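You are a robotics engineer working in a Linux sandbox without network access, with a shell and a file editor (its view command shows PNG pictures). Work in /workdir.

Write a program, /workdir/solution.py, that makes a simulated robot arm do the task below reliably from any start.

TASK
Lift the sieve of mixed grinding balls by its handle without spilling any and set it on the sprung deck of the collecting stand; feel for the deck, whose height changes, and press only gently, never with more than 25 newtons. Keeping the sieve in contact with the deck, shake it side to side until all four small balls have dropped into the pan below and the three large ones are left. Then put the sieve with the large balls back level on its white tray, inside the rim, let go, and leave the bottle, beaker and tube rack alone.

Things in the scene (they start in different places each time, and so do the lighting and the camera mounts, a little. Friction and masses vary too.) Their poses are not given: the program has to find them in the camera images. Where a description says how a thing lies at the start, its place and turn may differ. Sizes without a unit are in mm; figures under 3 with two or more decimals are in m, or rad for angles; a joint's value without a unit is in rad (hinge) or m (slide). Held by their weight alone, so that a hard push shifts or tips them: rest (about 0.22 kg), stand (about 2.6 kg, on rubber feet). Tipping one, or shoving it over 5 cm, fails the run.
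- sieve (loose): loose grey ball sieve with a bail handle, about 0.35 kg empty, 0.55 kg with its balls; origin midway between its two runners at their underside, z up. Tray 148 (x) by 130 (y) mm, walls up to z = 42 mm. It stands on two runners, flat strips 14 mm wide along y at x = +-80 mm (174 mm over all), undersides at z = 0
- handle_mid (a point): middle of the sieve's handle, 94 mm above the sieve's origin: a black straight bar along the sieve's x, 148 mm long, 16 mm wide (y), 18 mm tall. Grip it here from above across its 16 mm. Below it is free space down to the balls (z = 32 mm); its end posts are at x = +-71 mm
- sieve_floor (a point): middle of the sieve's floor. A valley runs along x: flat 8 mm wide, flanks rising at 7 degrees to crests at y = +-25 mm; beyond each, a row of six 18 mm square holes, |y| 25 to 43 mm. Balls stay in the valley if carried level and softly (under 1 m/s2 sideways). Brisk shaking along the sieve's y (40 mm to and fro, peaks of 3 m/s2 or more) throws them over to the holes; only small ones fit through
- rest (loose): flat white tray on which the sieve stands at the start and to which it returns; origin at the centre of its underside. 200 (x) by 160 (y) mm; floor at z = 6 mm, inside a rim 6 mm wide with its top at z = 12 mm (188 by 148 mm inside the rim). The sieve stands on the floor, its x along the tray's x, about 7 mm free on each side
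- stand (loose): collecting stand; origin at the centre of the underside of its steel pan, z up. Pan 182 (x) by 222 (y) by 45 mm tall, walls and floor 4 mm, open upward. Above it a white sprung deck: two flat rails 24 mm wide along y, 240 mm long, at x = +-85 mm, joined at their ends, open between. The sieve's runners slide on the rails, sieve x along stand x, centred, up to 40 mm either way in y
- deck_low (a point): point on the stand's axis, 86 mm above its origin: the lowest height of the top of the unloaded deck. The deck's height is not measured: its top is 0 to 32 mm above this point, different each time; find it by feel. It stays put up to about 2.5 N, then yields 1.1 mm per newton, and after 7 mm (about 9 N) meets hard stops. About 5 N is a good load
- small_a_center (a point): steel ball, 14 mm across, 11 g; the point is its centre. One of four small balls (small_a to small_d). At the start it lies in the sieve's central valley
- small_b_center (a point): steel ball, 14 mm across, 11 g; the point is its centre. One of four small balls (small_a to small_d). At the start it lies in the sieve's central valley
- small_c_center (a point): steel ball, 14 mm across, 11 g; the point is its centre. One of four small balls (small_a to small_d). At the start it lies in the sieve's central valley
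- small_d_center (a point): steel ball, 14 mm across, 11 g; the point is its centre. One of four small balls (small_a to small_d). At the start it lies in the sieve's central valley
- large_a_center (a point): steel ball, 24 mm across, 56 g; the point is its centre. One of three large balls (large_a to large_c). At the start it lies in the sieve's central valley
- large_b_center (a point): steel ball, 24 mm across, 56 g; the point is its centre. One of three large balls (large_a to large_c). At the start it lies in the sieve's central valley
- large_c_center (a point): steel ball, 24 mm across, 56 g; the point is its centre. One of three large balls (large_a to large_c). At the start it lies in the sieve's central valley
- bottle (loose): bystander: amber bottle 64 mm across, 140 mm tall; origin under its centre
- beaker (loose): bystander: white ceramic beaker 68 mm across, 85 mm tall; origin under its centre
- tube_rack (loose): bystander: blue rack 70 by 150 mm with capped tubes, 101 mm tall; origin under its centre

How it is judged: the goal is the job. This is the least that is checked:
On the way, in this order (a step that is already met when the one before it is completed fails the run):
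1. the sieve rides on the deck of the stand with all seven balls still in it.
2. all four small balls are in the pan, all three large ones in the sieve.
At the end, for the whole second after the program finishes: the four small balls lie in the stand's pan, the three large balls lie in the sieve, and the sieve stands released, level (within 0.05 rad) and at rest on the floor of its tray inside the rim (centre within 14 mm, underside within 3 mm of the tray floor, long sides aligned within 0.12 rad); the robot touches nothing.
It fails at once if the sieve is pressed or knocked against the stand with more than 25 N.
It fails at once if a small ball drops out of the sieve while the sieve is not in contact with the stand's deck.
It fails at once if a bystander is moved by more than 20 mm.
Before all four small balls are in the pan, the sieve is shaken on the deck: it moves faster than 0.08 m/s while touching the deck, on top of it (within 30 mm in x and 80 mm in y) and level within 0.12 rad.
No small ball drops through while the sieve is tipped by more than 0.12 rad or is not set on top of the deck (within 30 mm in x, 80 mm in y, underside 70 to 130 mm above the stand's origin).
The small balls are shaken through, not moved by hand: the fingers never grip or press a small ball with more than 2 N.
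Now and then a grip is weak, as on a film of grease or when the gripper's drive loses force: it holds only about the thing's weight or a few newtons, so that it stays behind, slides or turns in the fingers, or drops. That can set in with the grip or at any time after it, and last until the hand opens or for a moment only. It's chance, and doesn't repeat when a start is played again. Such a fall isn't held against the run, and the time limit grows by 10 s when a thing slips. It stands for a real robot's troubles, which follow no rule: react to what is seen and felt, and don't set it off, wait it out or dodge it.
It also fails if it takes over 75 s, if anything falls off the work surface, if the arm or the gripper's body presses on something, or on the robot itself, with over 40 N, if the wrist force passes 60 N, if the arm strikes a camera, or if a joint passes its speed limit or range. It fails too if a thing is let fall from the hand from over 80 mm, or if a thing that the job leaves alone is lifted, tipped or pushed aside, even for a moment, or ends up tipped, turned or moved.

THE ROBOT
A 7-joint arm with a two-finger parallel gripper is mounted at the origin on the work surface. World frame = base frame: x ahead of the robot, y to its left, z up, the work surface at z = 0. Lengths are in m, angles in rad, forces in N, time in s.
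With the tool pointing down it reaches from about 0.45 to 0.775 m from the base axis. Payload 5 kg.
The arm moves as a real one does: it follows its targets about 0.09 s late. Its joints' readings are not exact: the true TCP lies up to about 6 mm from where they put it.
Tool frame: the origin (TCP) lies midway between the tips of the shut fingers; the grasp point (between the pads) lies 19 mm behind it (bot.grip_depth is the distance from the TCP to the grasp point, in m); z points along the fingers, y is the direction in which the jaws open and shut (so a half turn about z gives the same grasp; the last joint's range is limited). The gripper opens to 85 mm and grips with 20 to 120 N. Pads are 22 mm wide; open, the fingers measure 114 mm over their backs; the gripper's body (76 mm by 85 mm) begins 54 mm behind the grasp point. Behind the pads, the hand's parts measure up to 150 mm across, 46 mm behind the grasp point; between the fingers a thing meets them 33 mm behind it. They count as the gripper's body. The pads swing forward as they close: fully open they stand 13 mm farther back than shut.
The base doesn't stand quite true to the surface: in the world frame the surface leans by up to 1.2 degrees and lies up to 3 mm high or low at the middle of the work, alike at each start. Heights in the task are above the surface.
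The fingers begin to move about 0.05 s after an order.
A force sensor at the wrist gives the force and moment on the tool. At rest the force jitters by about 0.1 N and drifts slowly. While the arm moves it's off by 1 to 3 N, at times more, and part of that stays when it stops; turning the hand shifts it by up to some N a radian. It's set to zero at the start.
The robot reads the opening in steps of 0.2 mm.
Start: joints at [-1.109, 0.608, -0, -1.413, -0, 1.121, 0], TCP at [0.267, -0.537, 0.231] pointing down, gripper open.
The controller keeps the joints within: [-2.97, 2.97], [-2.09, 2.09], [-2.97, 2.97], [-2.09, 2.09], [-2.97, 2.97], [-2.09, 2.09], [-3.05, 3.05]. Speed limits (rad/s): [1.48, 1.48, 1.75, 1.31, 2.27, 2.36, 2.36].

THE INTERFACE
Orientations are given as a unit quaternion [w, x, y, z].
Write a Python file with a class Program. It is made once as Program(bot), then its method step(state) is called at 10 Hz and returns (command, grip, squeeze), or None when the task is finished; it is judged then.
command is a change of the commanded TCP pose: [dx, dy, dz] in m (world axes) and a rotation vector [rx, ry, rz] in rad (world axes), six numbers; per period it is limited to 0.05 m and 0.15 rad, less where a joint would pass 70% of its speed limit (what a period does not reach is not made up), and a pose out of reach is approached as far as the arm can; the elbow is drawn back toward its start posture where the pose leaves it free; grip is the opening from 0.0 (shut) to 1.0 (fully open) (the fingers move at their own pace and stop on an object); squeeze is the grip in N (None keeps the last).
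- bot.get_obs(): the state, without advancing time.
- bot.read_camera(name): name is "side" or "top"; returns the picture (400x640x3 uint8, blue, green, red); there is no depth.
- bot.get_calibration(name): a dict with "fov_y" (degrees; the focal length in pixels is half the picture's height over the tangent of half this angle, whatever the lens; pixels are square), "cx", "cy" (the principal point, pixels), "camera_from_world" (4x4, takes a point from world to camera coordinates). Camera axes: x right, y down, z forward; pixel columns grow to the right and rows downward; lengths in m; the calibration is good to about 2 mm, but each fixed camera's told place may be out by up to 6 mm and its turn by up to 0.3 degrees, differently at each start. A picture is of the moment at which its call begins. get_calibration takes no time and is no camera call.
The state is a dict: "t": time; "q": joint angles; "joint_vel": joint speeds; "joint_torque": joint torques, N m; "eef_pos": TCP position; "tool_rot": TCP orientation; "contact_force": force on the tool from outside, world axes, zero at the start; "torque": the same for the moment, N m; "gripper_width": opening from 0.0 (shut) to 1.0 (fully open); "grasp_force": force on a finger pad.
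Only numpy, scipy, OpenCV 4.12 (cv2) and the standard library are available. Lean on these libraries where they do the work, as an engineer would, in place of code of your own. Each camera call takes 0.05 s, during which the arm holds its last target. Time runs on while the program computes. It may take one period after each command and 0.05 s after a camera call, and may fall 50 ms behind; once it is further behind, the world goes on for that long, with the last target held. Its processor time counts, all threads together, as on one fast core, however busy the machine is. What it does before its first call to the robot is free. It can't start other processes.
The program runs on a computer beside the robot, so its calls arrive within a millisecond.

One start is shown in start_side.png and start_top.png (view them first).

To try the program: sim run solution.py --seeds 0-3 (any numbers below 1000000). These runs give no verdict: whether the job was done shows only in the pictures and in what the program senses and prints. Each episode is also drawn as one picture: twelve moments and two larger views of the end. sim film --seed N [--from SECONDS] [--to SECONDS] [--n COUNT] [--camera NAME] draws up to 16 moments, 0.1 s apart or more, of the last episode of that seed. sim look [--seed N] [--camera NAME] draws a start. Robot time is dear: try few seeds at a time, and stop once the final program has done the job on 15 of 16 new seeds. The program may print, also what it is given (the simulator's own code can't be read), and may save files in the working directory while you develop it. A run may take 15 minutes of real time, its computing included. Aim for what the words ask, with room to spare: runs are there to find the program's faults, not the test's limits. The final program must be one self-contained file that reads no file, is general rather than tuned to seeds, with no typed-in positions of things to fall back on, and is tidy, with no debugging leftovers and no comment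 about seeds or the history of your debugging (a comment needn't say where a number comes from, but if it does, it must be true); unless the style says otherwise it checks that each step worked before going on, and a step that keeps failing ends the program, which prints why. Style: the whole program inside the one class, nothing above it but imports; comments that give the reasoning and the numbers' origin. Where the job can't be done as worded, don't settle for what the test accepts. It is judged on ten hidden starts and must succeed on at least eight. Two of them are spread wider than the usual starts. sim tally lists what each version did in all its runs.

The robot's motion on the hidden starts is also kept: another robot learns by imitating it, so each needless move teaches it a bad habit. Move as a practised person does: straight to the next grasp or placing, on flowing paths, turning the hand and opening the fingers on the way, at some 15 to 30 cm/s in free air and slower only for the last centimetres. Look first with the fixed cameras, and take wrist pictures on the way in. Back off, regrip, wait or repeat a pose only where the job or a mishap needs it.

View /workdir/start_side.png

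View /workdir/start_top.png

```bash
cd /workdir; ls -la; sim --help; nproc; python3 -c "import cv2,scipy,numpy;print(cv2.__version__,scipy.__version__,numpy.__version__)"; python3 -c "import matplotlib"
```

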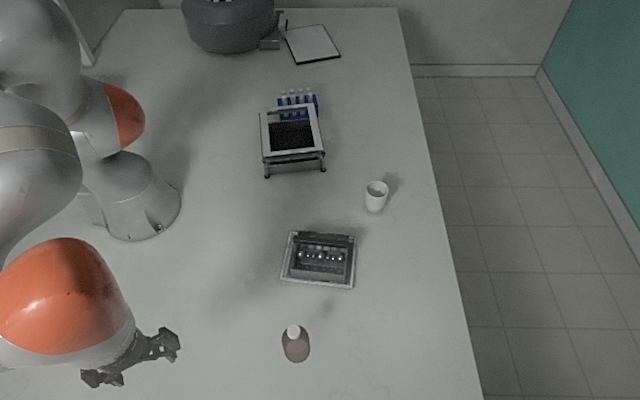

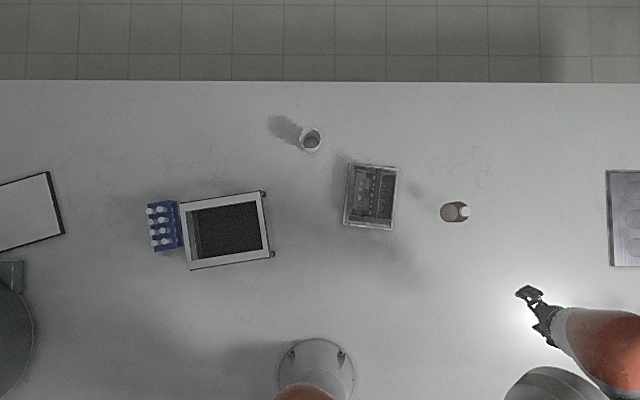

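```text
total 656
drwxr-xr-x  3 agent agent   4096 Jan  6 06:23 .
drwxr-xr-x 23 root  root    4096 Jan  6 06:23 ..
drwxr-xr-x  2 agent agent   4096 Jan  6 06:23 pics
-rw-r--r--  1 agent agent 321079 Jan  1  1970 start_side.png
-rw-r--r--  1 agent agent 333385 Jan  1  1970 start_top.png
usage: sim [-h] {run,look,film,tally} ...

positional arguments:
  {run,look,film,tally}

options:
  -h, --help            show this help message and exit
4
4.12.0 1.16.1 2.3.5
Traceback (most recent call last):
  File "<string>", line 1, in <module>
    import matplotlib
ModuleNotFoundError: No module named 'matplotlib'
```

```bash
cd /workdir; sim run --help; sim look --help; sim film --help; sim tally; ls pics
python3 -c "
import cv2
a=cv2.imread('start_top.png');b=cv2.imread('start_side.png')
o=cv2.resize(a[140:290,130:430],None,fx=5,fy=5,interpolation=cv2.INTER_CUBIC)
cv2.imwrite('z1.png',o)
o=cv2.resize(b[80:310,220:400],None,fx=5,fy=5,interpolation=cv2.INTER_CUBIC)
cv2.imwrite('z2.png',o)
"
```

View /workdir/z1.png

View /workdir/z2.png

```text
usage: sim run [-h] [--seeds SEEDS] [--film] program

positional arguments:
  program

options:
  -h, --help     show this help message and exit
  --seeds SEEDS
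  --film
usage: sim look [-h] [--seed SEED] [--camera CAMERA]

options:
  -h, --help       show this help message and exit
  --seed SEED
  --camera CAMERA
usage: sim film [-h] [--seed SEED] [--from START] [--to STOP] [--n N]
                [--camera CAMERA]

options:
  -h, --help       show this help message and exit
  --seed SEED
  --from START
  --to STOP
  --n N
  --camera CAMERA
no runs yet
```

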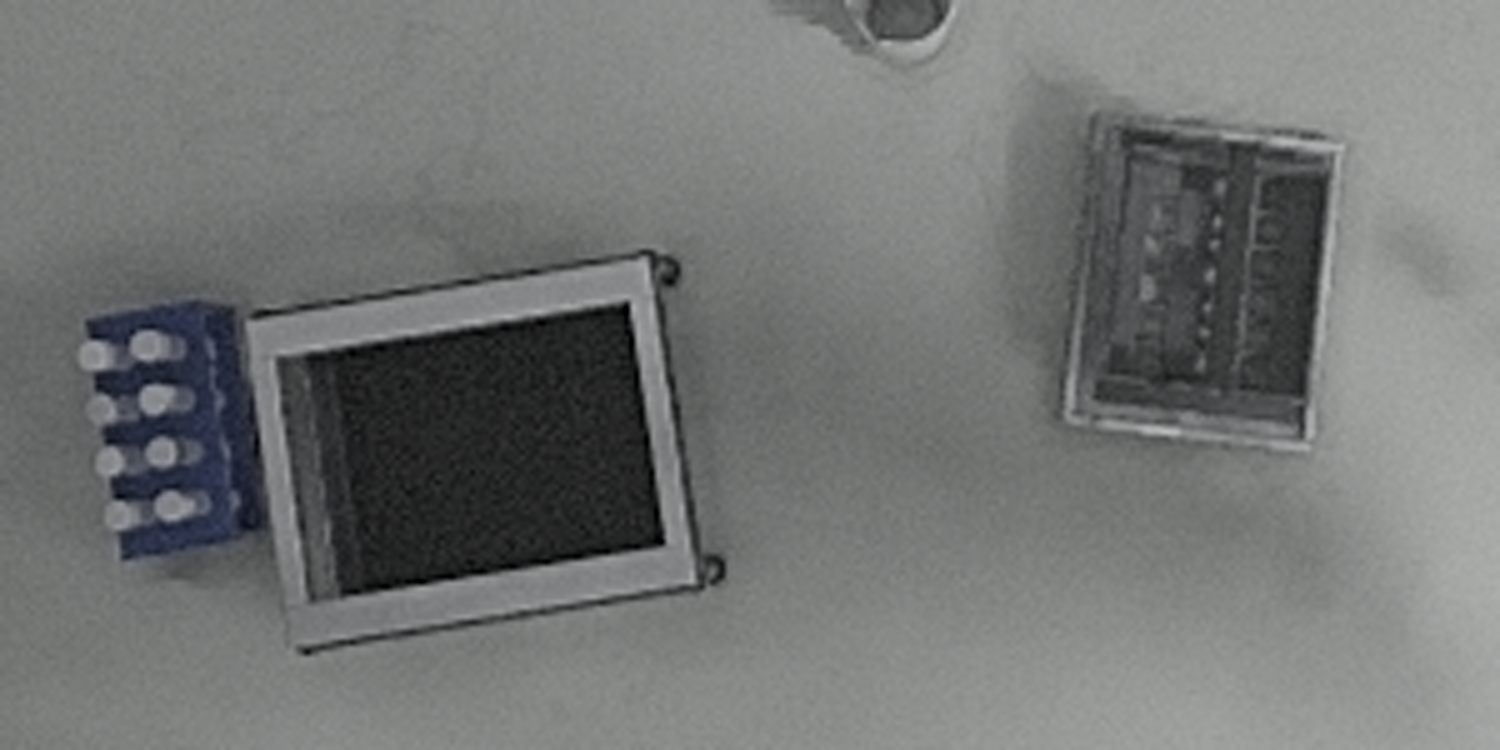

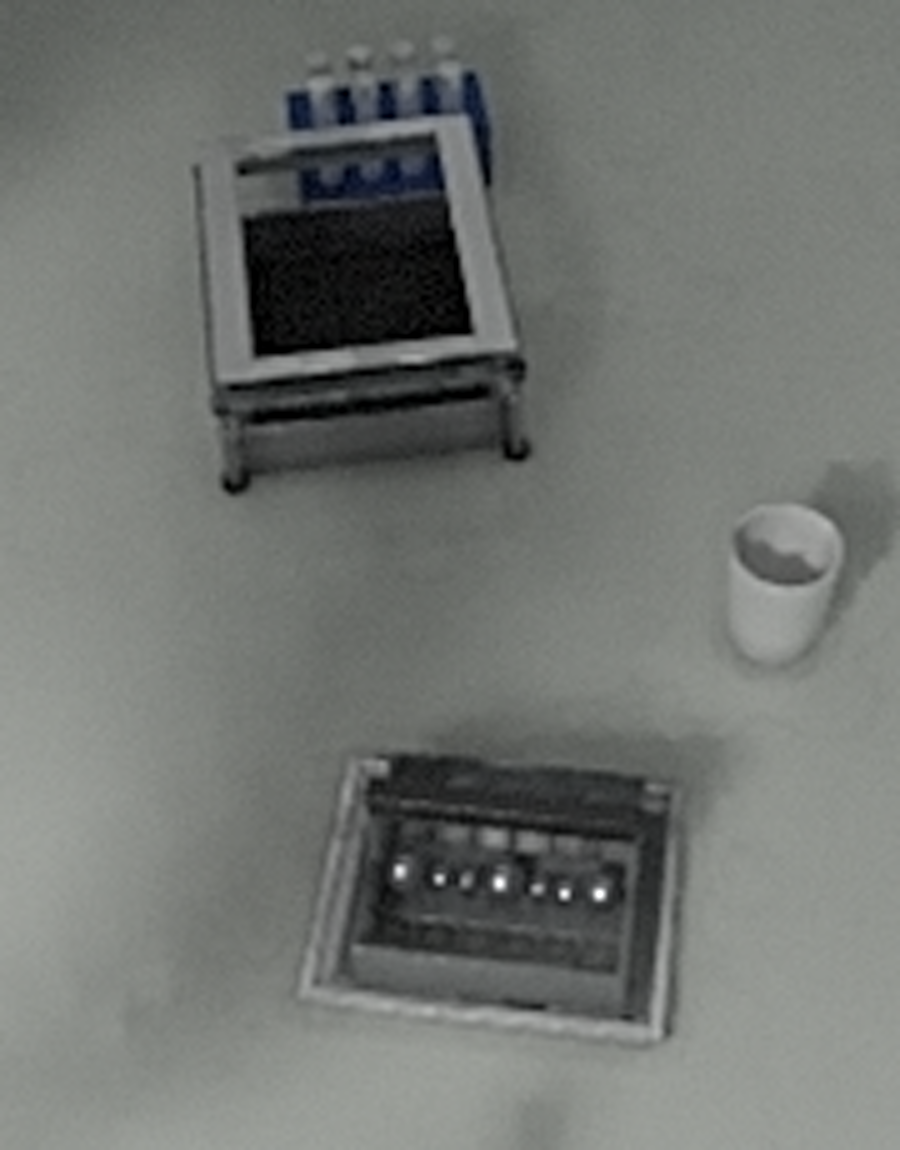

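```bash
cd /workdir; mkdir -p data; cat > probe.py <<'E'
import numpy as np, pickle, time, os
class Program:
    def __init__(s,bot):
        s.bot=bot
    def step(s,st):
        b=s.bot
        d=dict(st=st,cal={n:b.get_calibration(n) for n in('top','side')},img={n:[b.read_camera(n) for _ in range(3)] for n in('top','side')})
        k=len(os.listdir('data'))
        pickle.dump(d,open(f'data/s{k:03d}.pkl','wb'))
        print(k,st,d['cal'],b.grip_depth,[a for a in dir(b) if a[0]!='_'])
        return None
E
time sim run probe.py --seeds 0-1; ls data pics; sim look --seed 2; sim tally
```

```text
seed 0: ran (1.6 s)
  peaks (forces smoothed over 0.04 s; joint_speed as a share of its limit): {'wrist_N': 0.04, 'joint_speed': 0.0}
  printed:
    1 {'t': 0.0, 'q': array([-1.10900151e+00,  6.07799349e-01,  2.79802002e-06, -1.41319905e+00,
           -2.10191349e-08,  1.12059619e+00,  2.91634920e-06]), 'joint_vel': array([-0.00324539, -0.00114963, -0.00268251, -0.00078453,  0.00171684,
            0.00371179,  0.00051303]), 'joint_torque': array([ 6.19319957e-01, -5.85413787e+01, -2.06589421e-01,  2.38312417e+01,
           -6.16141378e-01,  6.50061727e-03,  6.13771087e-03]), 'eef_pos': array([ 0.26733002, -0.53714224,  0.23132183]), 'tool_rot': array([-1.18150937e-06,  8.50163249e-01, -5.26519183e-01, -4.08378583e-07]), 'contact_force': array([0., 0., 0.]), 'torque': array([-0.00446669, -0.00288922, -0.00671861]), 'grasp_force': 0.0, 'gripper_width': 1.0009953161592504} {'top': {'fov_y': 55.786062310674794, 'cx': 317.6756760153052, 'cy': 199.71331863645702, 'camera_from_world': array([[-0.00730286, -0.99994411,  0.00764455, -0.00374876],
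           [-0.99668711,  0.00665939, -0.08105838,  0.57656993],
           [ 0.08100294, -0.00821118, -0.99668004,  1.18091391],
           [ 0.        ,  0.        ,  0.        ,  1.        ]])}, 'side': {'fov_y': 55.03900921368225, 'cx': 316.9444354230561, 'cy': 194.87130692082414, 'camera_from_world': array([[ 0.99982846,  0.01799017, -0.00440573, -0.57114239],
           [ 0.01120882, -0.77706426, -0.62932146,  0.04340992],
           [-0.01474513,  0.62916412, -0.77713261,  1.21453798],
           [ 0.        ,  0.        ,  0.        ,  1.        ]])}} 0.0187 ['PlanningError', 'get_calibration', 'get_obs', 'grip_depth', 'read_camera']
seed 1: ran (1.6 s)
  peaks (forces smoothed over 0.04 s; joint_speed as a share of its limit): {'wrist_N': 0.04, 'joint_speed': 0.0}
  printed:
    0 {'t': 0.0, 'q': array([-1.10899972e+00,  6.07800983e-01,  3.12100155e-07, -1.41320083e+00,
            4.82528422e-07,  1.12060090e+00, -6.06984679e-07]), 'joint_vel': array([-2.76425686e-03,  7.22713996e-05,  3.59476453e-03,  2.06180804e-03,
            2.12984868e-03,  1.21434920e-03,  1.45565375e-03]), 'joint_torque': array([ 6.20236217e-01, -5.85345609e+01, -2.03311834e-01,  2.38393576e+01,
           -6.10068129e-01,  9.11914698e-03,  6.03096177e-03]), 'eef_pos': array([ 0.26732874, -0.53714012,  0.23132021]), 'tool_rot': array([-2.90920283e-06,  8.50164051e-01, -5.26517889e-01, -4.11563982e-06]), 'contact_force': array([0., 0., 0.]), 'torque': array([ 0.00662999, -0.01516911,  0.00448793]), 'grasp_force': 0.0, 'gripper_width': 1.0009953161592504} {'top': {'fov_y': 55.786062310674794, 'cx': 317.6756760153052, 'cy': 199.71331863645702, 'camera_from_world': array([[-0.02010224, -0.99979354,  0.00296108,  0.01838928],
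           [-0.99568425,  0.01975105, -0.09067952,  0.57230647],
           [ 0.09060231, -0.00477116, -0.99587572,  1.19801748],
           [ 0.        ,  0.        ,  0.        ,  1.        ]])}, 'side': {'fov_y': 55.03900921368225, 'cx': 316.9444354230561, 'cy': 194.87130692082414, 'camera_from_world': array([[ 0.9995816 , -0.00932397, -0.02738034, -0.56758448],
           [-0.0243062 , -0.78390363, -0.62040657,  0.07093407],
           [-0.0156789 ,  0.6208125 , -0.78380228,  1.21782571],
           [ 0.        ,  0.        ,  0.        ,  1.        ]])}} 0.0187 ['PlanningError', 'get_calibration', 'get_obs', 'grip_depth', 'read_camera']
2 run
data:
s000.pkl
s001.pkl

pics:
picture: /workdir/pics/look_1.png
version 1, probe.py: 2 runs, on seeds 0-1; peak wrist force 0 N, highest fall 0 mm, largest shift of a thing to be left alone 0 mm
The program as it stands hasn't run.

real	0m10.253s
user	0m0.062s
sys	0m0.016s
```

View /workdir/pics/look_1.png

```bash
cd /workdir; cat > probe.py <<'E'
import numpy as np, pickle, time, os
class Program:
    def __init__(s,bot):
        s.bot=bot
    def step(s,st):
        b=s.bot
        d=dict(st=st,cal={n:b.get_calibration(n) for n in('top','side')},img={n:[b.read_camera(n) for _ in range(3)] for n in('top','side')})
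        k='%08d'%int(abs(d['cal']['top']['camera_from_world'][0,3]*1e9)%1e8)
        pickle.dump(d,open(f'data/s{k}.pkl','wb'))
        print(k)
        return None
E
mv data/s001.pkl data/seed0.p; mv data/s000.pkl data/seed1.p
sim run probe.py --seeds 2-23 > out.txt; python3 - <<'E'
import re,os
t=open('out.txt').read()
for s,k in re.findall(r'seed (\d+): ran.*?printed:\s+(\d+)',t,re.S): os.rename(f'data/s{k}.pkl',f'data/seed{s}.p')
import pickle,cv2,numpy as np
for n in('top','side'):
  for h in range(2):
    ims=[pickle.load(open(f'data/seed{i}.p','rb'))['img'][n][0] for i in range(h*12,h*12+12)]
    cv2.imwrite(f'm_{n}{h}.png',np.vstack([np.hstack(ims[i*3:i*3+3]) for i in range(4)]))
E
ls data
```

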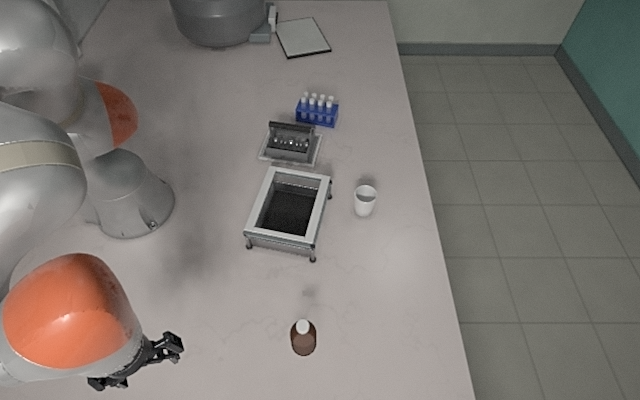

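```text
seed0.p
seed1.p
seed10.p
seed11.p
seed12.p
seed13.p
seed14.p
seed15.p
seed16.p
seed17.p
seed18.p
seed19.p
seed2.p
seed20.p
seed21.p
seed22.p
seed23.p
seed3.p
seed4.p
seed5.p
seed6.p
seed7.p
seed8.p
seed9.p
```

View /workdir/m_top0.png

View /workdir/m_side0.png

View /workdir/m_top1.png

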